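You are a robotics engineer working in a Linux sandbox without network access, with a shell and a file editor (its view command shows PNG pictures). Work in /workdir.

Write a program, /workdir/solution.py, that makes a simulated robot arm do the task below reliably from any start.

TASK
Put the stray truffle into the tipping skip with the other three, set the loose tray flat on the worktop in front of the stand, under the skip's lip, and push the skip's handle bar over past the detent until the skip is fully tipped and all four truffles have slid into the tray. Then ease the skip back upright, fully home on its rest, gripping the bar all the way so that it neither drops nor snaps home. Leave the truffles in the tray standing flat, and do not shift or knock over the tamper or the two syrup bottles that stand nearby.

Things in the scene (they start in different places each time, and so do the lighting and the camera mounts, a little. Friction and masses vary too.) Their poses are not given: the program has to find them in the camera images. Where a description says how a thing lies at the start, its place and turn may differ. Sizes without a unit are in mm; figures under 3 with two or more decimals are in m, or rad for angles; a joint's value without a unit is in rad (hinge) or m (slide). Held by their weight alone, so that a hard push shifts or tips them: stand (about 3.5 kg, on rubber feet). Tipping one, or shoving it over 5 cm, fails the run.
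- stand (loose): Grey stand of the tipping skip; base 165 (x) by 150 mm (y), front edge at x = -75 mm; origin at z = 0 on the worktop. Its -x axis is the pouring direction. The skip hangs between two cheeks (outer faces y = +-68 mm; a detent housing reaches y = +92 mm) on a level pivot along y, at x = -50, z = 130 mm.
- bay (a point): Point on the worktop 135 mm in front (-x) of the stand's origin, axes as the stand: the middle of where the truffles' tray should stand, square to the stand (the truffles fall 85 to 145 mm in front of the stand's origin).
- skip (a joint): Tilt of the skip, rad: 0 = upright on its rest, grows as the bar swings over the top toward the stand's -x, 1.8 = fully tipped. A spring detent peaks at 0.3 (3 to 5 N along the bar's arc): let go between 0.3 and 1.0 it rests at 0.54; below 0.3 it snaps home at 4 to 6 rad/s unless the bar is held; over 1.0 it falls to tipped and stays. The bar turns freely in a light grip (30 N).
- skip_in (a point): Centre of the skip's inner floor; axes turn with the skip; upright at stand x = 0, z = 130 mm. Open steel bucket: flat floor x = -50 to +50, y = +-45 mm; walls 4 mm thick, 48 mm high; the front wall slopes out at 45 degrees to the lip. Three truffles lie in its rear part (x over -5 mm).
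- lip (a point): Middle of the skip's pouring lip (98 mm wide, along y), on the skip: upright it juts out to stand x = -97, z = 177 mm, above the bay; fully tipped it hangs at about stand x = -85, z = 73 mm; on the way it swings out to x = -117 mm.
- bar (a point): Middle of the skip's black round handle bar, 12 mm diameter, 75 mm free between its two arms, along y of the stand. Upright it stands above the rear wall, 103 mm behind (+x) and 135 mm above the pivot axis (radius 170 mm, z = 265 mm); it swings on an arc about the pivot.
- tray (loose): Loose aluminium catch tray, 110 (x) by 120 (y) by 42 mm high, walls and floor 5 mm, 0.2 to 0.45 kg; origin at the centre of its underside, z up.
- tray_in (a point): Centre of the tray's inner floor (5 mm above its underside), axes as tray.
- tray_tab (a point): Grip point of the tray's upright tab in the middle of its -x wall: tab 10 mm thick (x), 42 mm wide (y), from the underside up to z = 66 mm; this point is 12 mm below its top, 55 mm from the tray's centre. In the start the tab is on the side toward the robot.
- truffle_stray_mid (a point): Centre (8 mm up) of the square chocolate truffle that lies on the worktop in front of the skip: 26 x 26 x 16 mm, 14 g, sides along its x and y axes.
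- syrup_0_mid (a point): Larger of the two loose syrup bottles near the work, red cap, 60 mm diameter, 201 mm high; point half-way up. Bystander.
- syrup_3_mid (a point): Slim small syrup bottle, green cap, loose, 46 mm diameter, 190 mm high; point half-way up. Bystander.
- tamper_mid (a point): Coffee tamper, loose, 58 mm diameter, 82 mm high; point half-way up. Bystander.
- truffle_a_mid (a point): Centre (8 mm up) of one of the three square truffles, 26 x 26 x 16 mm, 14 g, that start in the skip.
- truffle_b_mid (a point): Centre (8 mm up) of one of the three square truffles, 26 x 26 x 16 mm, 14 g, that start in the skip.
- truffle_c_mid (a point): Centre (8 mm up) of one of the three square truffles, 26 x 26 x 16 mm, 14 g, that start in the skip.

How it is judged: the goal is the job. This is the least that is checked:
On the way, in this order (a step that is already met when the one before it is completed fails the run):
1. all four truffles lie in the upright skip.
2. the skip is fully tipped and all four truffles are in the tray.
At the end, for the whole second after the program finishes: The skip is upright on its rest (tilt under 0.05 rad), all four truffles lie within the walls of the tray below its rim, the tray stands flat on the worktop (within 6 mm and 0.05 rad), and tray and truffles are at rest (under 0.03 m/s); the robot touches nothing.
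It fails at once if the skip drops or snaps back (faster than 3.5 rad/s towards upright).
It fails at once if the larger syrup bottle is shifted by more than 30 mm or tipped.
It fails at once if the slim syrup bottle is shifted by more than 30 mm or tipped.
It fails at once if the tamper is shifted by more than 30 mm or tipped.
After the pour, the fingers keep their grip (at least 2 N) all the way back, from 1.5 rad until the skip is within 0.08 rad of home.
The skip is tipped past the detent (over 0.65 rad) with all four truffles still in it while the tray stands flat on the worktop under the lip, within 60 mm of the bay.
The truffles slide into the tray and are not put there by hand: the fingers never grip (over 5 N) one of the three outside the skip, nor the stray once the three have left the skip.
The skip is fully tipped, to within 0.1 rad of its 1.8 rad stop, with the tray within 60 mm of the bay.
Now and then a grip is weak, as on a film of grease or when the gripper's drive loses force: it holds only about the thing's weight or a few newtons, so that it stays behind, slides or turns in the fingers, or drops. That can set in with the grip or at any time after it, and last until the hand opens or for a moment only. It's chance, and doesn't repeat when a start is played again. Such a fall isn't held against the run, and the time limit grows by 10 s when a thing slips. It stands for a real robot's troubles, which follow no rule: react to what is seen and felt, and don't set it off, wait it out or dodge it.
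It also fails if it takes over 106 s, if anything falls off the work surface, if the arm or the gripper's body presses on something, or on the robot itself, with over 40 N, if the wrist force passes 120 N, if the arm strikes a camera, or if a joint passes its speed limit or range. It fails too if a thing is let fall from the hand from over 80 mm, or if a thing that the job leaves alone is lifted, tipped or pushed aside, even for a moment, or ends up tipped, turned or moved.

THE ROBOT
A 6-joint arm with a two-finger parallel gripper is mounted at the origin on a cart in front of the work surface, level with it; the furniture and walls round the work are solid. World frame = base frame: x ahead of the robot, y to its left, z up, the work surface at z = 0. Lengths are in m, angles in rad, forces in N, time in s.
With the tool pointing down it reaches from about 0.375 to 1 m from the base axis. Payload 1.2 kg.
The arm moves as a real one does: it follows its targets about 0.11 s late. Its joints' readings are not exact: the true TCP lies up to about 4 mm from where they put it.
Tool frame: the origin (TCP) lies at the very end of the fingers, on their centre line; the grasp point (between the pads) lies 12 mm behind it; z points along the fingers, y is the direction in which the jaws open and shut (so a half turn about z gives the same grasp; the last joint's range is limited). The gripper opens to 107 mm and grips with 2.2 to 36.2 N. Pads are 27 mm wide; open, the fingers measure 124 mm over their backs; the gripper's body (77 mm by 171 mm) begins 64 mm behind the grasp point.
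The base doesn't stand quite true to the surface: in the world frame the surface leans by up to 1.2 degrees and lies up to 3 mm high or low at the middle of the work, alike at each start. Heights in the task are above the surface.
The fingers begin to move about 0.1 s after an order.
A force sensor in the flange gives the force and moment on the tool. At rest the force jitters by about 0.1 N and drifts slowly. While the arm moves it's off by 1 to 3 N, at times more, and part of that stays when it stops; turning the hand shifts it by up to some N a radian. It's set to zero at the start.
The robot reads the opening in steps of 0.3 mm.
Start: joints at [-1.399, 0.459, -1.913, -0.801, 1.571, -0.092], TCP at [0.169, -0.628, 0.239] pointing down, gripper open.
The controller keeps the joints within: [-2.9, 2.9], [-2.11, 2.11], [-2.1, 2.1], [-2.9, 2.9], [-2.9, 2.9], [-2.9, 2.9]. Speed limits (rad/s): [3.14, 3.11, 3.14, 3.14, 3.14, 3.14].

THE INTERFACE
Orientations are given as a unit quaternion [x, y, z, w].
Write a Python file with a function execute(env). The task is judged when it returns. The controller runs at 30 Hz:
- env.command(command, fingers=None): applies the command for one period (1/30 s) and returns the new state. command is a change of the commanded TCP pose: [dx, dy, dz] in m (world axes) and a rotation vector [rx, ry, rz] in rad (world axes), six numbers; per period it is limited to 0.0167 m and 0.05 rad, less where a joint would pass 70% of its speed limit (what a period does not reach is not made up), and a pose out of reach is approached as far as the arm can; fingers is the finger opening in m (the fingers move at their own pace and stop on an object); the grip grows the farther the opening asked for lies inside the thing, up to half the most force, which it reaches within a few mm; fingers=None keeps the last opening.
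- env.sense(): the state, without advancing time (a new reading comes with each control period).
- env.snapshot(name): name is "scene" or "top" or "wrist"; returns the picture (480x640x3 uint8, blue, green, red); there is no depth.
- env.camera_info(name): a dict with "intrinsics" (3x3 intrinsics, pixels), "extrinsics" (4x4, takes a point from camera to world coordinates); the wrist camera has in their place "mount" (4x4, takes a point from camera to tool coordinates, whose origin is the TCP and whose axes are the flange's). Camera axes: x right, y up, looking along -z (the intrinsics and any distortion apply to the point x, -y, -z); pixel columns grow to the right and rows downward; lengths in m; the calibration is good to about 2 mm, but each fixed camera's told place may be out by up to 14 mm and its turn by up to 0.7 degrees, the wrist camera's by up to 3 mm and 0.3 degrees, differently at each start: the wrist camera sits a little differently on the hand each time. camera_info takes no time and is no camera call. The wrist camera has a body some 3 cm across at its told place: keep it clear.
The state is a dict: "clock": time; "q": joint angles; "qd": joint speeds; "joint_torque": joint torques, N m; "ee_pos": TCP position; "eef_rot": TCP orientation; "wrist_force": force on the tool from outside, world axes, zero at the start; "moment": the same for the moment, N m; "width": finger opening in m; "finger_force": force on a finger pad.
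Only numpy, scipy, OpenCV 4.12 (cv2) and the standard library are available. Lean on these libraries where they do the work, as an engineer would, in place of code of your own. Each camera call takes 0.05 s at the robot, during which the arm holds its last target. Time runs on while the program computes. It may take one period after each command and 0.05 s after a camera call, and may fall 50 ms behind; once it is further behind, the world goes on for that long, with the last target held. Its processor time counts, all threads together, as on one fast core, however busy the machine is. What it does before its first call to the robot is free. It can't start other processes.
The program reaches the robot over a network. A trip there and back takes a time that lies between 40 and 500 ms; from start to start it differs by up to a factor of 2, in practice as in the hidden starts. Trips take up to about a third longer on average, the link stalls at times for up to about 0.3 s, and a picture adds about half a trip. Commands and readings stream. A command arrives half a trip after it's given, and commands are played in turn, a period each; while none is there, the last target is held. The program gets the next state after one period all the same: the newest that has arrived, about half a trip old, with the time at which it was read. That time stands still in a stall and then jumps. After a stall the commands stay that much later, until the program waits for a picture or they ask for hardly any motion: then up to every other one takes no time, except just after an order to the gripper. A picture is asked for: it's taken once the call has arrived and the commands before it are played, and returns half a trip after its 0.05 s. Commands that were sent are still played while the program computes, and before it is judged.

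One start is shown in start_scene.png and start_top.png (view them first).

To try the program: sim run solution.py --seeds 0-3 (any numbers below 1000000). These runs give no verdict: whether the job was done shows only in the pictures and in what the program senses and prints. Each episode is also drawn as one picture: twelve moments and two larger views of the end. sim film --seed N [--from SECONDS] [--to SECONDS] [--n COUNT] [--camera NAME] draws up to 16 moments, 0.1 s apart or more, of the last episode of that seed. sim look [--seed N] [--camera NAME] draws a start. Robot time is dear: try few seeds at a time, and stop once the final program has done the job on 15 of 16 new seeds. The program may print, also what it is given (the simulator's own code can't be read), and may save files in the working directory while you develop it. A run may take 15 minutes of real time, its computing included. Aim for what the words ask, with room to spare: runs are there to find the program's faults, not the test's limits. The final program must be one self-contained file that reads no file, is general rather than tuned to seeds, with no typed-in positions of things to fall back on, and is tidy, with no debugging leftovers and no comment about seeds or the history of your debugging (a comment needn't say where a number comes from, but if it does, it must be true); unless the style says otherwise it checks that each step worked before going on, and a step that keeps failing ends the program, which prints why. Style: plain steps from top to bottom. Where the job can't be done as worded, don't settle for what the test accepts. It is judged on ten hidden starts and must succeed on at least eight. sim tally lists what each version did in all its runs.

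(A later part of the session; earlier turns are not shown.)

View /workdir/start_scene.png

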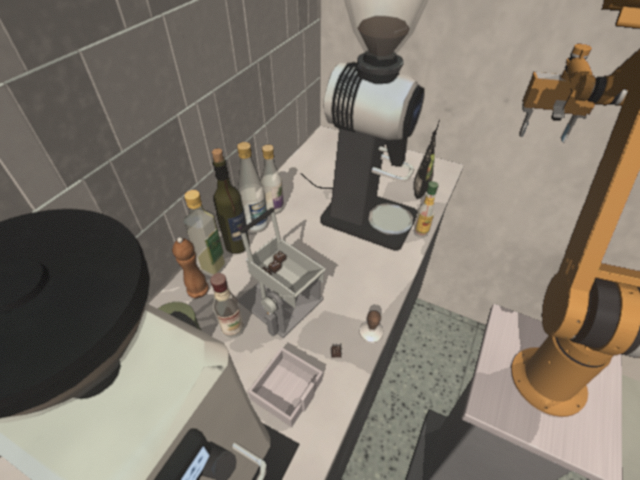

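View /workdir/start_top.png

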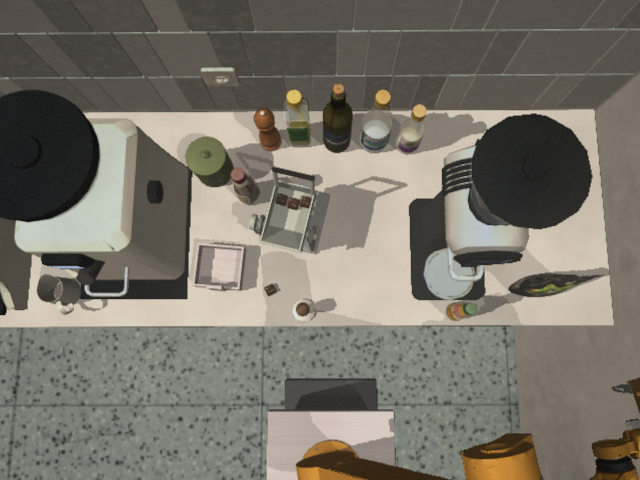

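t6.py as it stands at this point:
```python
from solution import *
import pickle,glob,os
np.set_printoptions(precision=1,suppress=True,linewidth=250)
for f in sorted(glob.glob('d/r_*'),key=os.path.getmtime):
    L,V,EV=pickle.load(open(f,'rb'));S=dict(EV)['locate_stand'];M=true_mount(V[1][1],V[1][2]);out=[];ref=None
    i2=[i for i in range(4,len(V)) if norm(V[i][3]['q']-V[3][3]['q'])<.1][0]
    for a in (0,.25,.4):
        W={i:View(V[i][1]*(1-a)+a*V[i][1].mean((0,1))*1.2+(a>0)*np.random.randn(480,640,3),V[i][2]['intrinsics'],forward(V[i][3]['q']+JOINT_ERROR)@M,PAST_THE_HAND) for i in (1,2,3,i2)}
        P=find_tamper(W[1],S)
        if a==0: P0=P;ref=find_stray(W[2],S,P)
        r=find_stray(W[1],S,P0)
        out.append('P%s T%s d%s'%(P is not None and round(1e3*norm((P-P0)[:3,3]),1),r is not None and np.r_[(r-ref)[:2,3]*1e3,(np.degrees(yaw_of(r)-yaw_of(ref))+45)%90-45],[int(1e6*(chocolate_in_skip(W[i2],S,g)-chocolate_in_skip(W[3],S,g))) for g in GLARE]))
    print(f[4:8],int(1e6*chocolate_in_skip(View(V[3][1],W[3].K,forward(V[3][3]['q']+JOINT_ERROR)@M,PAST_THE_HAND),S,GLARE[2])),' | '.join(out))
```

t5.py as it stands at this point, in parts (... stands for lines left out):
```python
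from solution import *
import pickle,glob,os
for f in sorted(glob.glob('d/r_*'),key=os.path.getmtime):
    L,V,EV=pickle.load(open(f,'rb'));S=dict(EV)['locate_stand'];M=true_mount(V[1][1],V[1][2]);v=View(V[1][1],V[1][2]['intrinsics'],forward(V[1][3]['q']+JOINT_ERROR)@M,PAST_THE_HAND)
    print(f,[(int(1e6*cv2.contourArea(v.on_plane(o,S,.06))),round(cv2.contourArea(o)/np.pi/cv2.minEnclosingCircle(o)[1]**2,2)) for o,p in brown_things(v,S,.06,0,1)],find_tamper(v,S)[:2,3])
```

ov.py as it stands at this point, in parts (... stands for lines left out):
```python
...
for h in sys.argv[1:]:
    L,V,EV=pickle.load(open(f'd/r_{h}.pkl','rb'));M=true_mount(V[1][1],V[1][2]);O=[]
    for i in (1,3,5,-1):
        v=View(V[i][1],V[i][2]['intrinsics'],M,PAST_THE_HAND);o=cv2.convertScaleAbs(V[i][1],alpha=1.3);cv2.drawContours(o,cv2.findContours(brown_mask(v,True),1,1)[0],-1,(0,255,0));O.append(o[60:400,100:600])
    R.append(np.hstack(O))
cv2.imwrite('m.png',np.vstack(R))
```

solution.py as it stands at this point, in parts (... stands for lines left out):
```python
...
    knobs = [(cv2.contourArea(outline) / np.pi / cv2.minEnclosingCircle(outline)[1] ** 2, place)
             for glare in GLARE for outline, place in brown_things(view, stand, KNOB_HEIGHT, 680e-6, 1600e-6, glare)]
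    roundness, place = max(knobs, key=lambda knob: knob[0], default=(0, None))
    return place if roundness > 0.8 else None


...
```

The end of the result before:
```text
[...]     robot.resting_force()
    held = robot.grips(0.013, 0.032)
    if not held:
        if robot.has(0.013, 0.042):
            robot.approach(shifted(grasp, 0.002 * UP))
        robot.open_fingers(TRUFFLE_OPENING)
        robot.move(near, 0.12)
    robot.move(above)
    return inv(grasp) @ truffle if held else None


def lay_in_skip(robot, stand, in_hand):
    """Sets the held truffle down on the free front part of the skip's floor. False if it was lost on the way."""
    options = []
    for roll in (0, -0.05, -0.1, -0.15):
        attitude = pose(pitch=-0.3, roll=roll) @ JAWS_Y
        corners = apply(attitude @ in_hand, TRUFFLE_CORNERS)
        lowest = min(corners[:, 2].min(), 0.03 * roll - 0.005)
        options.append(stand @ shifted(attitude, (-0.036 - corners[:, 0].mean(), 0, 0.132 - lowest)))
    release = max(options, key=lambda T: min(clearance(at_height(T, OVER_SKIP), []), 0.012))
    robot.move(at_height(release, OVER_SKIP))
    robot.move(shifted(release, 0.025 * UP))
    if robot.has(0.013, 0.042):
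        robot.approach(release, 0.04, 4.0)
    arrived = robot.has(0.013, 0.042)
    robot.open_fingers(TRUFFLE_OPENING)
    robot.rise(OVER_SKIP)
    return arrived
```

```bash
cd /workdir && cat > t5.py <<'E'
from solution import *
import pickle,glob,os
for f in sorted(glob.glob('d/r_*'),key=os.path.getmtime):
    L,V,EV=pickle.load(open(f,'rb'));S=dict(EV)['locate_stand'];M=true_mount(V[1][1],V[1][2]);v=View(V[1][1],V[1][2]['intrinsics'],forward(V[1][3]['q']+JOINT_ERROR)@M,PAST_THE_HAND)
    print(f[4:8],[[(int(1e6*cv2.contourArea(v.on_plane(o,S,KNOB_HEIGHT))),round(cv2.contourArea(o)/np.pi/cv2.minEnclosingCircle(o)[1]**2,2)) for o,p in brown_things(v,S,KNOB_HEIGHT,200e-6,1,g)] for g in GLARE])
E
python3 t5.py; sed -i 's/brown_mask(v,True)/brown_mask(v,GLARE[1])/' ov.py; python3 ov.py $(basename d/r_9783* .pkl | cut -c3-)
```

View /workdir/m.png

```text
1825 [[(433, 0.75), (937, 0.92)], [(509, 0.78), (958, 0.92)], [(540, 0.78), (990, 0.92)]]
9f25 [[(482, 0.74), (922, 0.95)], [(531, 0.75), (931, 0.95)], [(568, 0.74), (977, 0.92)]]
09a1 [[(940, 0.92), (459, 0.75)], [(1010, 0.95), (526, 0.72)], [(1069, 0.94), (563, 0.77)]]
9140 [[(454, 0.74), (906, 0.94)], [(509, 0.74), (952, 0.93)], [(543, 0.76), (1003, 0.92)]]
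0dfe [[(364, 0.72), (858, 0.88)], [(462, 0.72), (965, 0.91)], [(521, 0.71), (1001, 0.91)]]
9a96 [[(435, 0.72), (937, 0.94)], [(470, 0.73), (956, 0.94)], [(504, 0.73), (1003, 0.95)]]
c590 [[(840, 0.91)], [(491, 0.78), (920, 0.92)], [(546, 0.75), (991, 0.93)]]
d120 [[(463, 0.75), (975, 0.91)], [(504, 0.76), (1042, 0.93)], [(363, 0.65), (545, 0.77), (1105, 0.92)]]
e74c [[(400, 0.75), (875, 0.91)], [(472, 0.77), (969, 0.96)], [(526, 0.75), (1030, 0.93)]]
31cd [[(438, 0.71), (880, 0.92)], [(495, 0.74), (900, 0.94)], [(549, 0.77), (966, 0.95)]]
9580 [[(471, 0.76), (943, 0.94)], [(516, 0.76), (974, 0.91)], [(546, 0.77), (1014, 0.94)]]
0296 [[(430, 0.75), (892, 0.93)], [(517, 0.77), (906, 0.93)], [(546, 0.77), (946, 0.92)]]
c873 [[(856, 0.92)], [(470, 0.74), (901, 0.95)], [(530, 0.74), (951, 0.95)]]
af25 [[(453, 0.75), (967, 0.94)], [(529, 0.77), (979, 0.93)], [(559, 0.79), (1027, 0.94)]]
f373 [[(860, 0.94)], [(212, 0.56), (896, 0.95)], [(531, 0.74), (948, 0.95)]]
9783 [[(468, 0.68), (1097, 0.77)], [(523, 0.72), (1103, 0.78)], [(1400, 0.44), (6657, 0.38), (17107, 0.65)]]
3edd [[(794, 0.87)], [(463, 0.76), (937, 0.94)], [(514, 0.77), (1010, 0.93)]]
```

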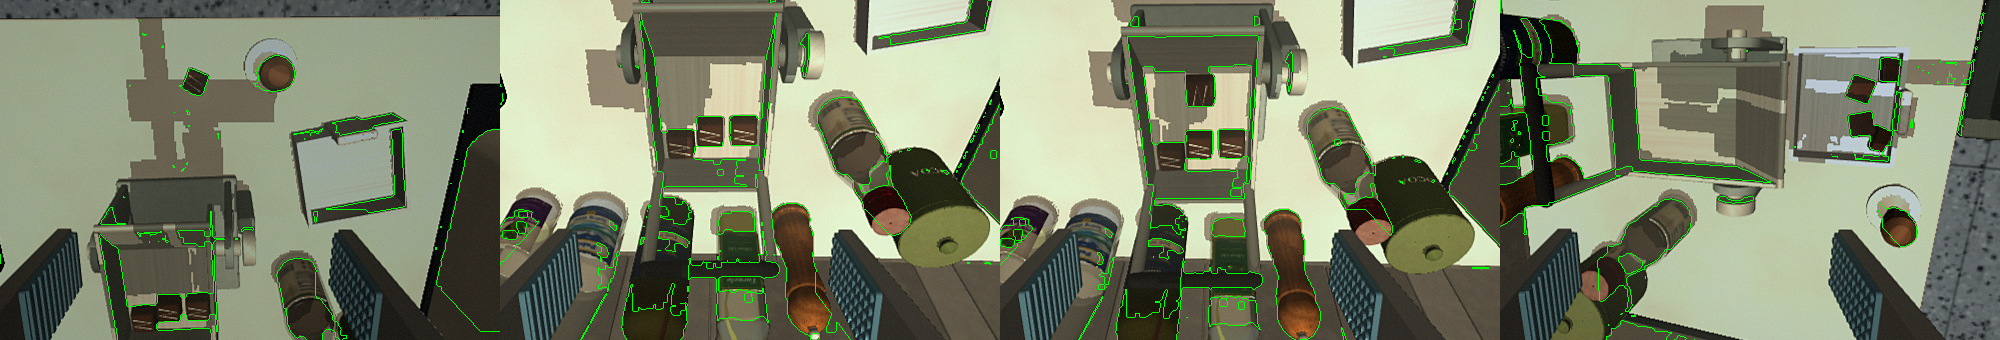

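```bash
cd /workdir && sed -i 's/roundness > 0.8 else/roundness > 0.7 else/' solution.py && python3 t6.py | tail -4; awk 'length>120{print FNR}' solution.py; sed -n '/^def load_stray/,$p' solution.py
```

```bash
cd /workdir && sed -n '1,/^def brown_mask/p' solution.py
```

```text
0296 2280 P0.0 T[-2.5  2.1  0.6] d[577, 586, 719] | P0.5 T[-2.4  1.6 -0.1] d[621, 599, 626] | P0.3 T[-2.3  1.9  0.9] d[524, 575, 602]
c873 2396 P0.0 T[-1.   1.7  1.4] d[653, 723, 715] | P0.1 T[-1.5  1.9  0.6] d[457, 872, 717] | P0.2 T[-1.   1.9  1.9] d[358, 358, 682]
af25 2373 P0.0 T[-0.3  2.4  2.9] d[661, 713, 744] | P0.0 T[-0.2  2.3  3. ] d[497, 726, 730] | P0.1 T[-0.1  2.2  3.7] d[-202, 198, 728]
f373 2241 P0.0 T[-1.8  1.1  3.3] d[-30, -154, 384] | P0.5 T[-1.2  0.   4.3] d[5, 5, -138] | P0.5 TFalse d[0, 0, -58]
def load_stray(robot, stand, tamper, tray, overview, skip_view):
    obstacles = solids(stand, STAND_SOLIDS + SKIP_SOLIDS) + solids(tray, TRAY_SOLIDS) + solids(tamper, TAMPER_SOLIDS)
    for _ in range(TRIES):
        truffle = scan(robot, overview, lambda view: find_stray(view, stand, tamper), "stray truffle")
        in_hand = pick_truffle(robot, stand, tamper, truffle, obstacles)
        laid = in_hand is not None and lay_in_skip(robot, stand, in_hand)
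        if in_hand is not None:
            view = robot.look(viewpoint(stand, INTO_SKIP))
            if any(chocolate_in_skip(view, stand, glare) - chocolate_in_skip(skip_view, stand, glare) > TRUFFLE_SHOWS
                   for glare in GLARE):
                return
        overview = robot.look(OVERVIEW)
        if laid and find_stray(overview, stand, tamper) is None:  # felt all the way in, and gone from the worktop
            return
        print("The stray truffle is not in the skip yet; picking it again.")
    raise Failed("could not get the stray truffle into the skip")


# ------------------------------------------------------------------ the tray
# A spot is (x, y, yaw) of the tray in the stand's frame, followed by its height while it is carried.

LOW, HIGH = 0.015, 0.118
TRAY_CORNERS = np.array([complex(x, y) for x, y in product((-0.055, 0.055), (-0.06, 0.06))])
BAY = np.array([-0.135, 0, 0])
LANDING = np.array(list(product((-0.145, -0.105), (-0.032, 0.032))))  # bounds of the truffles' centres in a slow pour
STAND_OUTLINE = np.vstack([np.linspace(a, b, 9) for a, b in [
    ((-0.075, -0.075), (-0.075, 0.075)), ((-0.075, -0.075), (0.09, -0.075)), ((-0.07, 0.092), (0.09, 0.08))]])
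LIP_OUTLINE = np.linspace((-0.1, -0.05), (-0.1, 0.05), 6)


def spot_of(stand, tray):
    T = inv(stand) @ tray
    return np.r_[T[:2, 3], yaw_of(T)]


def tray_at(stand, spot):
    return stand @ pose((spot[0], spot[1], spot[3] if len(spot) > 3 else 0), spot[2])


def from_tray(spots, points):
    """Distance of each point outside the outline of the tray at each spot."""
    spots = np.asarray(spots)[..., None, :]
    offset = (points - spots[..., :2]) @ (1, 1j) * np.exp(-1j * spots[..., 2])
    local = np.stack([offset.real, offset.imag], axis=-1)
    return np.minimum(box_distance(local, (-0.055, -0.06), (0.055, 0.06)),
                      box_distance(local, (-0.06, -0.021), (0, 0.021)))


def tamper_gap(spots, tamper_xy):
    return from_tray(spots, tamper_xy)[..., 0] - TAMPER_RADIUS


def catch_margin(spots):
    """How far inside the tray's walls the truffles come down."""
    return -from_tray(spots, LANDING).max(axis=-1) - 0.005


def free_spots(tamper_xy):
    """Spots clear of the stand and tamper, the best for each sideways shift, in order of merit."""
    spots = np.mgrid[-0.139:-0.16:-0.002, -0.048:0.121:0.004, -0.4:0.401:0.05].reshape(3, -1).T
    gap = tamper_gap(spots, tamper_xy)
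    merit = (np.minimum(catch_margin(spots), 0.015) + 0.6 * np.minimum(gap, 0.012)
             - 0.1 * norm((spots - BAY) * (1, 1, 0.05), axis=1))
    finger = spots[:, :2] - 0.068 * np.c_[np.cos(spots[:, 2]), np.sin(spots[:, 2])]
    free = ((gap > 0.005) & (norm(finger - tamper_xy, axis=1) > 0.041)
            & (from_tray(spots, STAND_OUTLINE).min(axis=1) > 0.006))
    spots = spots[free][np.argsort(-merit[free])]
    if not len(spots) or catch_margin(spots[0]) < -0.008:
        raise Failed("the tamper stands where the tray has to go")
    return spots[np.sort(np.unique(spots[:, 1], return_index=True)[1])]


def curve(start, via, goal, s):
    s = np.asarray(s)[..., None]
    return (1 - s) ** 2 * start + 2 * s * (1 - s) * via + s ** 2 * goal


def staging_spot(goal, tamper_xy):
    """The spot nearest the goal at which the tray can come down between the skip and the tamper."""
    spots = goal + np.mgrid[-0.05:0.001:0.002, -0.08:0.081:0.004, 0:1].reshape(3, -1).T
    way_in = tamper_gap(np.linspace(spots, goal, 9), tamper_xy).min(axis=0)
    free = spots[(from_tray(spots, np.vstack([STAND_OUTLINE, LIP_OUTLINE])).min(axis=1) > 0.008) & (way_in > 0.004)]
    return min(free, key=lambda spot: norm(spot - goal), default=None)


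def curves(stand, start, end, outline, tamper_xy, past_tamper):
    """Via spots of the best curves that stay over the worktop and miss the outline, and the tamper if so asked."""
    middle = (start + end) / 2
    vias = middle + np.mgrid[-0.16:0.041:0.01, -0.1:0.121:0.02, -0.8:0.81:0.4].reshape(3, -1).T
    spots = curve(start, vias[:, None], end, np.linspace(0, 1, 21))
    to_stand, to_tamper = from_tray(spots, outline).min(axis=2), tamper_gap(spots, tamper_xy)
    from_start, from_end = (norm(spots[..., :2] - spot[:2], axis=2) for spot in (start, end))

    def keeps_off(gaps):
        needed = np.minimum(gaps[:, :1] - 0.001 + 0.03 * from_start, gaps[:, -1:] - 0.001 + 0.03 * from_end)
        return (gaps > np.minimum(needed, 0.012)).all(axis=1)
    corners = spots[..., :2] @ [[1], [1j]] + np.exp(1j * spots[..., 2:]) * TRAY_CORNERS
    corners = complex(*stand[:2, 3]) + np.exp(1j * yaw_of(stand)) * corners
    x, y = corners.real.max(axis=2), corners.imag.max(axis=2)
    good = (keeps_off(to_stand) & keeps_off(AREA_Y[1] - y) & (corners.real.mean(axis=2).min(axis=1) > AREA_X[0] + 0.05)
            & (x.max(axis=1) < x[0, [0, -1]].max() + 0.004))  # never back towards the bottles
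    if past_tamper:
        good &= keeps_off(to_tamper)
    merit = (np.minimum(to_tamper, 0.03).mean(axis=1) + np.minimum(to_stand, 0.025).mean(axis=1)
             - 0.05 * norm((vias - middle) * (1, 1, 0.1), axis=1))
    return vias[good][np.argsort(-merit[good])][:200:5]


def routes(stand, start, goal, tamper_xy):
    """Ways to the goal: first just above the worktop and round the tamper, then high over it.

    A route is a list of legs, a leg a curve (from, via, to) of (x, y, yaw, height)."""
    def straight(a, height_a, b, height_b):
        return np.linspace(np.r_[a, height_a], np.r_[b, height_b], 3)

    for via in curves(stand, start, goal, STAND_OUTLINE, tamper_xy, True):
        yield [straight(start, 0, start, LOW), np.c_[[start, via, goal], [LOW] * 3]]
    staging = staging_spot(goal, tamper_xy)
    if staging is not None and from_tray(start, LIP_OUTLINE).min() > 0.003:
        for via in curves(stand, start, staging, np.vstack([STAND_OUTLINE, LIP_OUTLINE]), tamper_xy, False):
            yield [straight(start, 0, start, HIGH), np.c_[[start, via, staging], [HIGH] * 3],
                   straight(staging, HIGH, staging, LOW), straight(staging, LOW, goal, LOW)]


def plan_carry(stand, start, tamper, goals):
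    """The hand's pose on the tray, and a route to the best goal that the wrist has room for with one grip."""
    obstacles = solids(stand, STAND_SOLIDS + SKIP_SOLIDS) + solids(tamper, TAMPER_SOLIDS)

    def room(hold, spot):
        hand = tray_at(stand, spot) @ hold
        return min(clearance(shifted(hand, z * UP), obstacles, TAB_OPENING) for z in (0, 0.04, 0.1, 0.19))
    holds = [pose((-0.055, 0, 0.052), roll=roll) @ JAWS_X @ pose(0.014 * UP) for roll in np.arange(-0.45, 0.46, 0.05)]
    holds = [hold for hold in holds if room(hold, start) > ROOM]
    for goal in goals:
        def merit(hold):
            furniture = min(clearance(tray_at(stand, spot) @ hold, []) for spot in (start, goal))
            return min(furniture, 0.025) - 0.02 * abs(hold[1, 2])
        hold = max((hold for hold in holds if room(hold, goal) > ROOM), key=merit, default=None)
        if hold is None:
            continue
        for route in routes(stand, start, goal, spot_of(stand, tamper)[:2]):
            spots = (spot for a, via, b in reversed(route)
                     for spot in curve(a, via, b, np.linspace(0, 1, 3 + int(norm((b - a)[:2]) / 0.012))))
            if all(clearance(tray_at(stand, spot) @ hold, obstacles, TAB_OPENING) > ROOM for spot in spots):
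                return hold, route
    raise Failed("there is no clear way to carry the tray to the bay")


def carry_tray(robot, stand, tray, tamper, goals):
    """Carries the tray by its tab and returns the spot where the hand left it.

    If the tray slips or meets something, it is set down at the nearest free place on the route."""
    start = spot_of(stand, tray)
    hold, route = plan_carry(stand, start, tamper, goals)
    grasp = tray_at(stand, start) @ hold
    robot.set_fingers(TAB_OPENING)
    robot.move(at_height(grasp, OVER_SKIP))
    robot.move(shifted(grasp, 0.042 * UP))
    if not robot.approach(grasp):
        return start
    robot.grip()
    forces = []

    def trouble():
        forces.append(robot.state["wrist_force"])
        return not robot.grips(0.007, 0.0135) or norm(forces[-1] - forces[-10:][0]) > 12

    for leg in route:
        def hand(s):
            return tray_at(stand, curve(*leg, s)) @ hold
        if not robot.follow(hand, 0.18, trouble):
            print("The tray slipped or met something; setting it down.")
            shares = np.linspace(0, 1, 81)
            now = min(shares, key=lambda s: norm(difference(hand(s), robot.target)))
            gaps = tamper_gap(curve(*leg, shares), spot_of(stand, tamper)[:2])
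            free = min(shares[gaps > 0.004], key=lambda s: abs(s - now), default=now)
            robot.follow(lambda s: hand(now + s * (free - now)), 0.1)
            break
    spot = spot_of(stand, robot.target @ inv(hold))
    if robot.has(0.004, WIDE_OPEN):
        down = tray_at(stand, spot) @ hold
        if robot.target[2, 3] > down[2, 3] + 2 * LOW and not robot.approach(shifted(down, LOW * UP), 0.08, 15.0):
            raise Failed("something is under the tray, so that it cannot be set down")
        robot.approach(shifted(down, -0.001 * UP), 0.025, 12.0)
    robot.open_fingers(TAB_OPENING)
    return spot


def place_tray(robot, stand, tamper, tray):
    goals = free_spots(spot_of(stand, tamper)[:2])
    wanted = catch_margin(goals[0]) - 0.006
    for _ in range(TRIES):
        spot = carry_tray(robot, stand, tray, tamper, goals)
        robot.move(shifted(robot.target, 0.04 * UP), 0.15)
        robot.move(shifted(at_height(robot.target, OVER_SKIP), (-0.02, 0.01, 0)))
        left = tray_at(stand, spot)
        view = robot.look(viewpoint(stand, OVER_BAY) if abs(spot[1]) < 0.06 else over_tray(left))
        tray = best_fit([view], TRAY_EDGES, [left, search(view, TRAY_STRIPS, stand)])
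        if tray is None:
            tray = locate_tray(robot, stand, robot.look(OVERVIEW))
        spot = spot_of(stand, tray)
        if catch_margin(spot) > wanted and norm((spot - BAY)[:2]) < 0.05:
            return tray
        print("The tray is not under the lip yet; taking a new grip.")
        wanted = min(wanted, 0.003)
    raise Failed("could not set the tray under the lip")


# ------------------------------------------------------------------ the skip

class Handle:
    """The hand at the skip's bar. The hand keeps one attitude and lets the bar turn between the pads."""

    def __init__(self, robot, stand, tilt):
        self.robot, self.stand, self.tilt = robot, stand, tilt
        self.give = np.zeros(3)  # how far the hand has yielded to the bar
        self.rest = np.zeros(3)  # force reading of the free hand
        options = []
        for pitch, roll in product(np.arange(-0.35, -0.76, -0.1), np.arange(0, -0.41, -0.1)):
            self.attitude = pose(pitch=pitch) @ pose(roll=roll) @ JAWS_X @ pose(0.019 * UP)
            room = min(clearance(self.hand_at(t), []) for t in np.linspace(-0.1, FULL_TILT + 0.05, 9))
            options.append((min(room, 0.02) + 0.01 * pitch + 0.03 * roll, room, self.attitude))
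        _, room, self.attitude = max(options, key=lambda option: option[0])
        if room < ROOM:
            raise Failed("the arm cannot follow the bar's arc")

    def hand_at(self, tilt):
        return shifted(self.stand @ pose(apply(tipped(pose(), tilt), BAR)) @ self.attitude, self.give)

    def held(self):
        return self.robot.has(0.004, WIDE_OPEN)

    def firm(self):
        return self.robot.grips(0.008, 0.0155)

    def comply(self, tilt):
        """One period at this tilt, yielding to force across the arc and to a large force along it.

        Returns the force along the arc, positive towards tipped."""
        force = self.robot.state["wrist_force"] - self.rest
        radius = apply(tipped(self.stand, tilt), BAR) - apply(self.stand, PIVOT)
        tangent = np.cross(radius, self.stand[:3, 1]) / norm(radius)
        along = tangent * (force @ tangent)
        for part, ignored in ((force - along, 2.0), (along, 8.0)):
            excess = np.clip(norm(part) - ignored, 0, 25)
            self.give = self.give + 0.0003 * DT * excess * part / (norm(part) + 1e-9)
        self.tilt = tilt
        self.robot.step(self.hand_at(tilt))
        return force @ tangent

    def take(self):
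        grasp = self.hand_at(self.tilt)
        self.robot.set_fingers(BAR_OPENING)
        ready = grasp @ pose(-0.045 * UP)
        self.robot.move(at_height(grasp @ pose(-0.07 * UP), max(ready[2, 3], TRAVEL_HEIGHT)))
        self.robot.move(ready)
        if self.robot.approach(grasp):
            self.rest = self.robot.resting_force()
            self.close()

    def close(self):
        self.robot.grip()
        for _ in range(10):
            self.comply(self.tilt)

    def swing(self, goal, rate, go_on):
        """Moves the bar to the goal tilt as long as go_on() holds."""
        start = self.tilt
        for share in eased(abs(goal - start) / rate):
            self.comply(start + share * (goal - start))
            if not go_on():
                return False
        return True

    def seat(self, direction):
        """Creeps on until the skip's stop is felt, by 0.06 rad at most, and takes the load off again."""
        felt = []
        for tilt in self.tilt + direction * np.linspace(0, 0.06, 75):
            felt.append(-direction * self.comply(tilt))
            if len(felt) > 10 and np.mean(felt[-2:]) > 3.5:
                self.comply(tilt - direction * 0.008)
                break

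    def let_go(self):
        self.robot.open_fingers(BAR_OPENING)
        self.robot.move(self.robot.target @ pose(-0.05 * UP), 0.15)
        self.robot.rise()


def tip_and_return(robot, handle):
    """Tips the skip fully and eases it home. A weak grip is renewed only where the skip lies on a stop."""
    handle.take()
    if not handle.firm():
        return False
    if handle.tilt < 0.3 and not handle.swing(0.45, 0.25, handle.firm):
        handle.swing(0, 0.2, handle.held)
        return False
    for _ in range(TRIES):
        if not handle.swing(FULL_TILT - 0.015, 0.25, handle.held):
            return False
        handle.seat(+1)
        if not handle.firm():
            print("The grip on the bar is weak; renewing it.")
            robot.open_fingers(BAR_OPENING)
            handle.close()
        if handle.swing(0.4, 0.35, handle.firm):
            break
    else:
        raise Failed("the grip on the bar keeps giving way")
    if not handle.swing(0.02, 0.2, handle.held):
        return False
    handle.seat(-1)
    return handle.held()


def pour(robot, stand, tamper, tray):
    tilt = 0.0
    for _ in range(TRIES):
        handle = Handle(robot, stand, tilt)
        eased_home = tip_and_return(robot, handle)
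        robot.resting_force()
        handle.let_go()
        view = robot.look(viewpoint(stand, ALONG_SKIP))
        tilt = skip_tilt(view, stand)
        if eased_home and tilt < 0.05 and chocolate_in_skip(view, stand) < TRUFFLE_SHOWS:
            break
        print(f"The pour is not complete (the skip is at {tilt:.2f} rad); taking the bar again.")
    else:
        raise Failed("could not empty the skip and ease it home")
    in_tray = brown_area(view, tray @ pose(0.02 * UP), 0.055, 0.06, GLARE[-1])
    spilt = any(from_tray(spot_of(stand, tray), spot_of(stand, place)[:2])[0] > 0.005
                for _, place in truffle_patches(view, stand, tamper))
    if spilt or in_tray < 4 * TRUFFLE_SHOWS:
        raise Failed("a truffle missed the tray")


# ------------------------------------------------------------------ the job

def execute(env):
    cv2.setNumThreads(1)
    robot = Robot(env)
    try:
        info = env.camera_info("top")
        top = View(env.snapshot("top"), info["intrinsics"], np.asarray(info["extrinsics"]))
        fold_wrist(robot)

        overview = robot.look(OVERVIEW)
        stand, skip_view = locate_stand(robot, top)
        tamper = scan(robot, overview, lambda view: find_tamper(view, stand), "tamper")

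        load_stray(robot, stand, tamper, search(overview, TRAY_STRIPS, stand), overview, skip_view)
        print("The stray truffle is in the skip.")

        tray = place_tray(robot, stand, tamper, locate_tray(robot, stand, overview))
        print("The tray stands under the lip.")

        pour(robot, stand, tamper, tray)
        print("The truffles are in the tray and the skip is home.")
    except Failed as why:
        print(f"Stopped: {why}.")
Traceback (most recent call last):
  File "/workdir/t6.py", line 12, in <module>
    out.append('P%s T%s d%s'%(P is not None and round(1e3*norm((P-P0)[:3,3]),1),r is not None and np.r_[(r-ref)[:2,3]*1e3,(np.degrees(yaw_of(r)-yaw_of(ref))+45)%90-45],[int(1e6*(chocolate_in_skip(W[i2],S,g)-chocolate_in_skip(W[3],S,g))) for g in GLARE]))
                                                                                                         ~^~~~
TypeError: unsupported operand type(s) for -: 'float' and 'NoneType'
```

```text
"""Load the stray truffle into the skip, set the tray under its lip, pour, and ease the skip home."""
from itertools import product

import cv2
import numpy as np
from numpy.linalg import inv, norm
from scipy.interpolate import PchipInterpolator
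from scipy.optimize import least_squares, minimize
from scipy.spatial.transform import Rotation

DT = 1 / 30
TRIES = 6
UP = np.array([0.0, 0.0, 1.0])


class Failed(Exception):
    """A step that cannot be completed; the message says why."""


# ------------------------------------------------------------------ poses

def pose(xyz=(0, 0, 0), yaw=0.0, pitch=0.0, roll=0.0):
    T = np.eye(4)
    if yaw or pitch or roll:
        T[:3, :3] = Rotation.from_euler("ZYX", [yaw, pitch, roll]).as_matrix()
    T[:3, 3] = xyz
    return T


def apply(T, points):
    return np.asarray(points, float) @ T[:3, :3].T + T[:3, 3]


def shifted(T, offset):
    return pose(offset) @ T


def at_height(T, z):
    return shifted(T, (z - T[2, 3]) * UP)


def yaw_of(T):
    return np.arctan2(T[1, 0], T[0, 0])


def difference(A, B):
    """The shift and rotation vector that take pose A to pose B."""
    return np.r_[B[:3, 3] - A[:3, 3], Rotation.from_matrix(B[:3, :3] @ A[:3, :3].T).as_rotvec()]


def between(A, B, share):
    change = share * difference(A, B)
    T = shifted(A, change[:3])
    T[:3, :3] = Rotation.from_rotvec(change[3:]).as_matrix() @ A[:3, :3]
    return T


def box_distance(points, low, high):
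    """Distance of points from an axis-aligned box, negative inside."""
    outside = np.maximum(np.subtract(low, points), np.subtract(points, high))
    return norm(np.maximum(outside, 0), axis=-1) + np.minimum(outside.max(axis=-1), 0)


# ------------------------------------------------------------------ the workplace

LEAN = pose(pitch=-0.008, roll=0.014)  # of the worktop, fitted to pictures and touches; alike at each start
AREA_X, AREA_Y = (0.36, 0.82), (-0.21, 0.38)  # the worktop between the fixed furniture
TRAVEL_HEIGHT = 0.33  # the fingertips pass over everything in that area
OVER_SKIP = 0.225  # they pass over everything but the skip's handle
BOTTLE_SPACE = (0.64, -1, 0), (1, 1, 0.208)  # over the rear of the worktop the wrist stays above syrup-bottle height

# Solids are rounded boxes: (low corner, high corner, rounding), in mm.
FURNITURE = [((480, 368, 0), (850, 900, 410), 0),  # espresso machine
             ((430, -450, 0), (740, -210, 35), 0),  # grinder: foot,
             ((430, -450, 0), (740, -236, 310), 0),  # column
             ((450, -450, 310), (740, -216, 700), 0),  # and drum
             ((360, -450, 0), (430, -205, 210), 0),  # the ledge in front of the grinder, up to bottle height
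             ((835, -300, 0), (1000, 400, 330), 0)]  # row of bottles at the wall
STAND_SOLIDS = [((-75, -75, 0), (90, 75, 12), 0), ((-75, -75, 0), (-25, 92, 155), 0)]
SKIP_SOLIDS = [((-70, -49, 0), (56, 49, 178), 0), ((-100, -49, 124), (-70, 49, 179), 0),
               ((53, -44, 178), (53, 44, 265), 6)]
TRAY_SOLIDS = [((50, -60, 0), (55, 60, 42), 0), ((-55, -60, 0), (-50, 60, 42), 0), ((-55, 55, 0), (55, 60, 42), 0),
               ((-55, -60, 0), (55, -55, 42), 0), ((-60, -21, 0), (-50, 21, 66), 0)]
TAMPER_SOLIDS = [((0, 0, 0), (0, 0, 63), 20), ((0, 0, 0), (0, 0, 3), 30)]
TAMPER_RADIUS, KNOB_HEIGHT = 0.029, 0.06
PIVOT, BAR = np.array([-0.050, 0, 0.130]), np.array([0.053, 0, 0.265])
FULL_TILT = 1.8
TRUFFLE_CORNERS = np.array(list(product((-0.013, 0.013), (-0.013, 0.013), (0, 0.016))))


def solids(T, boxes):
    return [(inv(T), np.divide(low, 1000), np.divide(high, 1000), rounding / 1000) for low, high, rounding in boxes]


def tipped(stand, tilt):
    """Frame that turns with the skip and is the stand's when the skip is upright."""
    return stand @ pose(PIVOT, pitch=-tilt) @ pose(-PIVOT)


# ------------------------------------------------------------------ the arm

# Link lengths, fitted to the robot's own joint and TCP readings.
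SHOULDER, UPPER_ARM, FOREARM, WRIST, HAND, SIDE = 0.2636, 0.5184, 0.3791, 0.1538, 0.2178, 0.06
FLANGE = np.array([[0, 0, 1, HAND], [0, -1, 0, 0], [1, 0, 0, 0], [0, 0, 0, 1]])
JOINT_ERROR = np.array([0, 0, 0, 0.0145, 0, 0])  # true minus read angles, fitted to pictures and touches
JAWS_Y = pose(pitch=np.pi)  # fingers down, jaws along y, camera on the -x side
JAWS_X = pose(yaw=np.pi / 2) @ JAWS_Y  # fingers down, jaws along x, camera on the -y side
WIDE_OPEN, BAR_OPENING, TRUFFLE_OPENING, TAB_OPENING = 0.107, 0.045, 0.042, 0.024
WRIST_RADIUS = 0.033
SPEED, TURN_RATE = 0.38, 1.3
FIRM_GRIP = 12.0  # N on a pad
ROOM = 0.005  # least planned clearance
BODY_POINTS = np.mgrid[-0.0385:0.0385:5j, -0.0855:0.0855:10j, -0.16:-0.076:5j].reshape(3, -1).T
FINGER_POINTS = np.mgrid[-0.0135:0.0135:3j, -0.5:0.5:2j, -0.07:0:6j].reshape(3, -1).T


def forward(q):
    return (pose(yaw=q[0]) @ pose((0, SIDE, SHOULDER), pitch=q[1]) @ pose((0, 0, UPPER_ARM), pitch=-q[2])
            @ pose((0, 0, FOREARM), pitch=q[3]) @ pose((0, 0, WRIST), yaw=q[4] - np.pi / 2)
            @ FLANGE @ pose(yaw=q[5]))


def joints_for(T):
    """Joint angles for tool pose T with the wrist folded towards the base."""
    centre = apply(T, (0, 0, -HAND))
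    q1 = np.arctan2(centre[1], centre[0]) - np.arcsin(SIDE / norm(centre[:2]))
    centre, axis = apply(pose(yaw=-q1), [centre, T[:3, 2]])
    pitch = np.arctan2(axis[2], -axis[0]) % (2 * np.pi)
    r, h = centre[0] - WRIST * np.sin(pitch), centre[2] - WRIST * np.cos(pitch) - SHOULDER
    bend = np.arccos(np.clip((r * r + h * h - UPPER_ARM ** 2 - FOREARM ** 2) / (2 * UPPER_ARM * FOREARM), -1, 1))
    q2 = np.arctan2(r, h) - np.arctan2(FOREARM * np.sin(bend), UPPER_ARM + FOREARM * np.cos(bend))
    q = np.array([q1, q2, -bend, pitch - q2 - bend, -np.arccos(-axis[1]), 0.0])
    q[5] = yaw_of(inv(forward(q)) @ T)
    return q


def clearance(T, obstacles, opening=TRUFFLE_OPENING):
    """Least distance of the hand, its camera and the wrist from the obstacles; -1 if T is out of reach."""
    q = joints_for(T)
    if not (-2.07 < q[2] < -0.45 and q[3] < 2.8 and abs(q[5]) < 2.7):
        return -1.0
    link = pose(apply(T, (0, 0, -HAND)), yaw=q[0], pitch=q[1] - q[2] + q[3])
    wrist = apply(link, np.vstack([np.linspace((0, 0, 0), (0, 0, -WRIST), 8),
                                   np.linspace((0, 0, -WRIST), (0, -0.075, -WRIST), 5)]))
    balls = np.vstack([wrist, apply(T, [(0.07, 0, -0.16), (0, 0, -0.18)])])
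    points = np.vstack([balls, apply(T, BODY_POINTS), apply(T, FINGER_POINTS * (1, opening + 0.017, 1))])
    radii = WRIST_RADIUS * (np.arange(len(points)) < len(balls))
    return min(box_distance(wrist, *BOTTLE_SPACE).min() - WRIST_RADIUS,
               *((box_distance(apply(to_box, points), low, high) - radii).min() - rounding
                 for to_box, low, high, rounding in obstacles + solids(pose(), FURNITURE)))


def eased(duration):
    """Progress from 0 to 1, one value a period, with a soft start and stop."""
    pace = np.convolve(np.ones(int(duration / DT) + 1), np.hanning(12)[1:-1])
    return np.cumsum(pace) / pace.sum()


def paced(path, speed):
    """Poses of path(s), s from 0 to 1, one a period."""
    knots = np.linspace(0, 1, 21)
    poses = [path(s) for s in knots]
    steps = np.array([difference(a, b) for a, b in zip(poses, poses[1:])])
    durations = np.maximum(norm(steps[:, :3], axis=1) / speed, norm(steps[:, 3:], axis=1) / TURN_RATE)
    times = np.r_[0, np.cumsum(durations + 1e-6)]
    return map(path, np.interp(eased(times[-1]) * times[-1], times, knots))


class Robot:
    """Streams smooth motions, works the gripper and takes wrist pictures."""

    def __init__(self, env):
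        self.env = env
        self.state = env.sense()
        self.sent = forward(self.state["q"])  # the commanded pose, as the controller has it
        self.target = self.tool  # where the tool is truly meant to be
        self.mount = None

    @property
    def tool(self):
        return forward(self.state["q"] + JOINT_ERROR)

    def send(self, T, fingers=None):
        self.state = self.env.command(difference(self.sent, T), fingers)
        self.sent = T
        return self.state

    def step(self, T, fingers=None):
        self.target = T
        return self.send(forward(joints_for(T) - JOINT_ERROR), fingers)

    def hold(self, seconds):
        return [self.step(self.target) for _ in range(round(seconds / DT))]

    def resting_force(self):
        """Waits for the arm to stand still and returns the force on the tool."""
        for _ in range(30):
            if np.abs(self.step(self.target)["qd"]).max() < 0.015:
                break
        return np.mean([s["wrist_force"] for s in self.hold(0.1)], axis=0)

    def follow(self, path, speed=SPEED, stop=None):
        """Plays path(s) for s from 0 to 1. False if stop() cut it short."""
        for T in paced(path, speed):
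            self.step(T)
            if stop and stop():
                return False
        return True

    def move(self, goal, speed=SPEED, stop=None):
        start = self.target
        return self.follow(lambda s: between(start, goal, s), speed, stop)

    def rise(self, z=TRAVEL_HEIGHT):
        if self.target[2, 3] < z - 0.01:
            self.move(at_height(self.target, z))

    def approach(self, goal, speed=0.06, limit=7.0):
        """Moves slowly to the goal. On meeting resistance it returns to where that was felt and gives False."""
        rest = self.resting_force()
        if self.move(goal, speed, lambda: norm(self.state["wrist_force"] - rest) > limit):
            return True
        felt = self.tool
        for _ in range(4):
            self.step(shifted(self.target, np.clip(difference(self.target, felt)[:3], -0.009, 0.009)))
        return False

    def set_fingers(self, opening):
        self.step(self.target, opening)

    def open_fingers(self, opening):
        self.set_fingers(opening)
        for _ in range(60):
            if self.step(self.target)["width"] > opening - 0.002:
                return
        raise Failed("the fingers do not open")

    def grip(self):
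        self.set_fingers(0.0)
        for _ in range(60):
            state = self.step(self.target)
            if state["finger_force"] > 2 or state["width"] < 0.002:
                break
        self.hold(0.2)

    def has(self, low, high):
        """Whether a thing of a thickness between low and high is between the fingers."""
        return low < self.state["width"] < high

    def grips(self, low, high):
        return self.has(low, high) and self.state["finger_force"] > FIRM_GRIP

    def look(self, T):
        """Takes a wrist picture from tool pose T."""
        self.set_fingers(WIDE_OPEN)
        self.move(T)
        self.hold(0.3)
        self.open_fingers(WIDE_OPEN)
        image, info = self.env.snapshot("wrist"), self.env.camera_info("wrist")
        self.state = self.env.sense()
        if norm(difference(self.tool, T)[:3]) > 0.02:
            raise Failed("the arm did not reach its viewpoint")
        self.sent = between(self.sent, forward(self.state["q"]), 0.3)  # keeps the account of the commanded pose true
        if self.mount is None:
            self.mount = true_mount(image, info)
        return View(image, info["intrinsics"], self.tool @ self.mount, PAST_THE_HAND)


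# ------------------------------------------------------------------ vision

# The part of a wrist picture that the open hand leaves free.
PAST_THE_HAND = cv2.fillPoly(np.ones((480, 640), np.uint8), [np.array(
    [(0, 392), (40, 392), (150, 270), (194, 270), (198, 362), (145, 425), (470, 425), (416, 352), (418, 270),
     (465, 270), (580, 392), (640, 392), (640, 480), (0, 480)])], 0)
# Middles of the open blue pads in the tool frame, and the camera's usual turn, from a fit over many views.
PADS = np.array([(0.0019, -0.0537, -0.0301), (0.0013, 0.0553, -0.0285)])
MOUNT_TURN = pose(yaw=-0.009, pitch=0.001, roll=-0.004)

# Strips by which a thing shows from above, in mm: (x0, y0, x1, y1, z, 1 if bright or -1 if dark).
TRAY_STRIPS = [(52.5, -57, 52.5, 57, 42, 1), (-52.5, -57, -52.5, 57, 42, 1),
               (-52, 57.5, 52, 57.5, 42, 1), (-52, -57.5, 52, -57.5, 42, 1)]
SKIP_STRIPS = [(-97, -47, -97, 47, 177, 1), (-97, 47, 50, 47, 177, 1), (-97, -47, 50, -47, 177, 1),
               (53, -40, 53, 40, 177, 1), (53, -44, 53, 0, 265, -1), (53, 0, 53, 44, 265, -1)]


def both_sides(edges):
    return edges + [(kind, (a[0], -a[1], a[2]), (b[0], -b[1], b[2]), c if kind == "rod" else (c[0], -c[1]))
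                    for kind, a, b, c in edges]


# Edges in mm: ("rod", end, end, radius), or the ("top" or "foot", end, end, outward normal) of a wall.
SKIP_EDGES = [
    ("rod", (53, -42, 265), (53, 42, 265), 6), ("rod", (-97.8, -46, 176.2), (-97.8, 46, 176.2), 2),
    ("top", (52.3, -36, 175), (52.3, 36, 175), (-1, 0)),
    ("top", (56.3, -36, 175), (56.3, 36, 175), (1, 0))] + both_sides([
        ("rod", (53, 44, 185), (53, 44, 255), 5),
        ("top", (-92, 45, 175), (46, 45, 175), (0, -1)), ("top", (-92, 49, 175), (46, 49, 175), (0, 1))])
TRAY_EDGES = [
    ("top", (50, -55, 42), (50, 55, 42), (-1, 0)), ("top", (55, -60, 42), (55, 60, 42), (1, 0)),
    ("top", (-50, -18, 65), (-50, 18, 65), (1, 0)), ("top", (-59.5, -18, 65), (-59.5, 18, 65), (-1, 0)),
    ("foot", (55, -60, 0), (55, 60, 0), (1, 0))] + both_sides([
        ("top", (-50, 55, 42), (50, 55, 42), (0, -1)), ("top", (-55, 60, 42), (55, 60, 42), (0, 1)),
        ("foot", (-55, 60, 0), (55, 60, 0), (0, 1)), ("top", (-50, 27, 42), (-50, 55, 42), (1, 0)),
        ("top", (-55, 27, 42), (-55, 60, 42), (-1, 0)), ("foot", (-55, 27, 0), (-55, 60, 0), (-1, 0))])
GOOD_FIT = 0.35
# Glare on the lens turns brown into a dark spot with a slight tint: (brightness against its surround, red excess).
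GLARE = [None, (0.6, 0.07), (0.78, 0.035)]
TRUFFLE_SHOWS = 250e-6  # least brown area, in m^2, that counts as a truffle


class View:
    """A picture with the pose of the camera that took it."""

    def __init__(self, image, K, T, usable=None):
        self.image, self.K = image.astype(np.float32), np.asarray(K)
        self.eye, self.R = T[:3, 3], T[:3, :3] * (1, -1, -1)
        self.usable = np.ones(image.shape[:2], np.uint8) if usable is None else usable
        self.log = np.log(cv2.GaussianBlur(self.image, (0, 0), 0.6).mean(axis=2) + 8)
        self.slope = np.dstack(np.gradient(cv2.GaussianBlur(self.log, (0, 0), 0.7))[::-1]) * self.usable[..., None]

    def project(self, points):
        p = (np.asarray(points) - self.eye) @ (self.R @ self.K.T)
        return p[..., :2] / p[..., 2:]

    def on_plane(self, pixels, frame, z):
        """Where the pixels' rays meet the plane at height z of a frame, as that frame's x and y."""
        eye = apply(inv(frame), self.eye)
        rays = np.c_[pixels, np.ones(len(pixels))] @ inv(self.K).T @ self.R.T @ frame[:3, :3]
        return (eye + rays * (z - eye[2]) / rays[:, 2:])[:, :2].astype(np.float32)


def sample(image, pixels):
    return cv2.remap(image, pixels.astype(np.float32), None, cv2.INTER_LINEAR)


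def outlines(mask):
    contours, _ = cv2.findContours(mask.astype(np.uint8), cv2.RETR_EXTERNAL, cv2.CHAIN_APPROX_SIMPLE)
    return [cv2.convexHull(c)[:, 0] for c in contours if cv2.contourArea(c) > 60]


def centroid(outline):
    m = cv2.moments(outline)
    return m["m10"] / m["m00"], m["m01"] / m["m00"]


def true_mount(image, info):
    """Shifts the wrist camera's told place so that the pads lie where the picture shows them."""
    mount = info["mount"] @ MOUNT_TURN
    view = View(image, info["intrinsics"], mount)
    blue, green, red = cv2.split(cv2.GaussianBlur(view.image, (0, 0), 0.9) + 3)
    blueness = np.log(np.minimum(blue, 1.25 * green) / red)
    on_pads = min(np.median(cv2.getRectSubPix(blueness, (25, 41), tuple(p))) for p in view.project(PADS))
    threshold = (on_pads + np.median(blueness[PAST_THE_HAND > 0])) / 2
    pads = ((blueness > threshold) & (PAST_THE_HAND == 0)).astype(np.uint8)
    patches = outlines(cv2.morphologyEx(pads, cv2.MORPH_OPEN, np.ones((3, 3), np.uint8)))
    seen = sorted(centroid(p) for p in sorted(patches, key=cv2.contourArea)[-2:])
    if len(seen) < 2:
        return mount
    shift = least_squares(lambda d: (view.project(PADS - d) - seen).ravel(), np.zeros(3)).x
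    return shifted(mount, shift) if norm(shift) < 0.008 else mount


def search(view, strips, stand=None):
    """Rough pose of a thing: the best match of its strips in the work area, away from the stand if given."""
    cell = 0.0025
    X, Y = np.meshgrid(np.arange(*AREA_X, cell), np.arange(*AREA_Y, cell), indexing="ij")
    ground = np.dstack([X, Y, np.full_like(X, 0 if stand is None else stand[2, 3])])
    free = stand is None or box_distance(apply(inv(stand), ground)[..., :2], (-0.075, -0.075), (0.3, 0.085)) > 0.05
    log = np.where(view.usable, view.log, np.nan)
    maps = {z: sample(log, view.project(ground + z / 1000 * UP)) for *_, z, _ in strips}
    maps = {z: np.where(level > 0, level, np.nan) for z, level in maps.items()}
    matches = []
    for yaw in np.arange(-0.8, 0.81, 0.04):
        score = 0
        for x0, y0, x1, y1, z, sign in strips:
            ends = apply(pose(yaw=yaw), [(x0, y0, 0), (x1, y1, 0)])[:, :2] / 1000 / cell
            dx, dy = (ends[1] - ends[0]) / norm(ends[1] - ends[0])
            reach, contrast = (2, 0.1) if sign > 0 else (4, 0.8)
            sides = [cv2.warpAffine(maps[z], np.float32([[1, 0, d * dx], [0, 1, -d * dy]]), X.shape[::-1],
                                    borderMode=cv2.BORDER_REPLICATE) for d in (reach, -reach)]
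            ridge = np.nan_to_num(sum(np.tanh(sign * (maps[z] - side) / contrast).clip(-0.4) for side in sides))
            score = score + sum(np.roll(ridge, -k, (0, 1)) for k in np.rint(np.linspace(*ends, 14)).astype(int))
        score = score * free
        matches.append((score.max(), yaw, score.argmax()))
    _, yaw, k = max(matches)
    return pose(ground.reshape(-1, 3)[k]) @ LEAN @ pose(yaw=yaw)


def edge_scorer(view, edges, guess):
    """Returns score(T, shifts): how well the edges, at a pose near the guess, lie on the picture's edges."""
    eye, rows = apply(inv(guess), view.eye), []
    for kind, a, b, detail in edges:
        a, b = np.divide(a, 1000), np.divide(b, 1000)
        if kind == "rod":
            side = np.cross(b - a, a - eye)
            lines = [(sign * side * detail / 1000 / norm(side), np.zeros(3)) for sign in (1, -1)]
        elif np.dot(detail, (eye - a)[:2]) > 0.015:  # a wall in sight is darker than the level face it meets
            lines = [(0, np.r_[detail, 0] * (1 if kind == "foot" else -1))]
        else:
            lines = [(0, np.zeros(3))] if kind == "top" else []
        rows += [(p + offset, b - a, bright) for offset, bright in lines
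                 for p in np.linspace(a, b, int(norm(b - a) / 0.005) + 2)]
    points, tangents, bright = np.transpose(rows, (1, 0, 2))
    at, ahead, beside = (view.project(apply(guess, points + 0.001 * d)) for d in (0, tangents, bright))
    normals = (ahead - at)[:, ::-1] * (1, -1) / norm(ahead - at, axis=1, keepdims=True)
    signs = np.sign(((beside - at) * normals).sum(axis=1))

    def score(T, shifts=np.zeros((1, 3))):
        step = (sample(view.slope, view.project(apply(T, points) + shifts[:, None])) * normals).sum(axis=2)
        weight = np.where(signs == 0, 0.7, np.where(step * signs > 0, 1, 0.2))
        return (weight * np.abs(step) / (np.abs(step) + 0.03)).mean(axis=1)
    return score


def refine(views, edges, guess):
    """Fits the place and turn of a thing to its edges in the views. Returns the pose and the quality of the fit."""
    scorers = [edge_scorer(view, edges, guess) for view in views]

    def placed(p):
        return guess @ pose(np.divide(p[:3], 1000), p[3] / 80)
    grid, trials = np.mgrid[-9:9.1:1.2, -9:9.1:1.2, 0:1].reshape(3, -1).T, []
    for z, turn in product((-7, -3.5, 0, 3.5, 7), (-4, -2, 0, 2, 4)):
        scores = sum(score(placed((0, 0, z, turn)), grid @ guess[:3, :3].T / 1000) for score in scorers)
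        trials.append((scores.max(), *grid[scores.argmax(), :2], z, turn))
    fits = [minimize(lambda p: -np.mean([score(placed(p)) for score in scorers]), start, method="Nelder-Mead",
                     options=dict(initial_simplex=start + np.eye(5, 4), xatol=0.1, fatol=1e-3))
            for _, *start in sorted(trials)[-3:]]
    best = min(fits, key=lambda fit: fit.fun)
    return placed(best.x), -best.fun


def best_fit(views, edges, guesses):
    """The best refined pose from several guesses; None if none of them fits well."""
    T, quality = max((refine(views, edges, guess) for guess in guesses), key=lambda fit: fit[1])
    return T if quality > GOOD_FIT else None


def brown_mask(view, glare=None):
```

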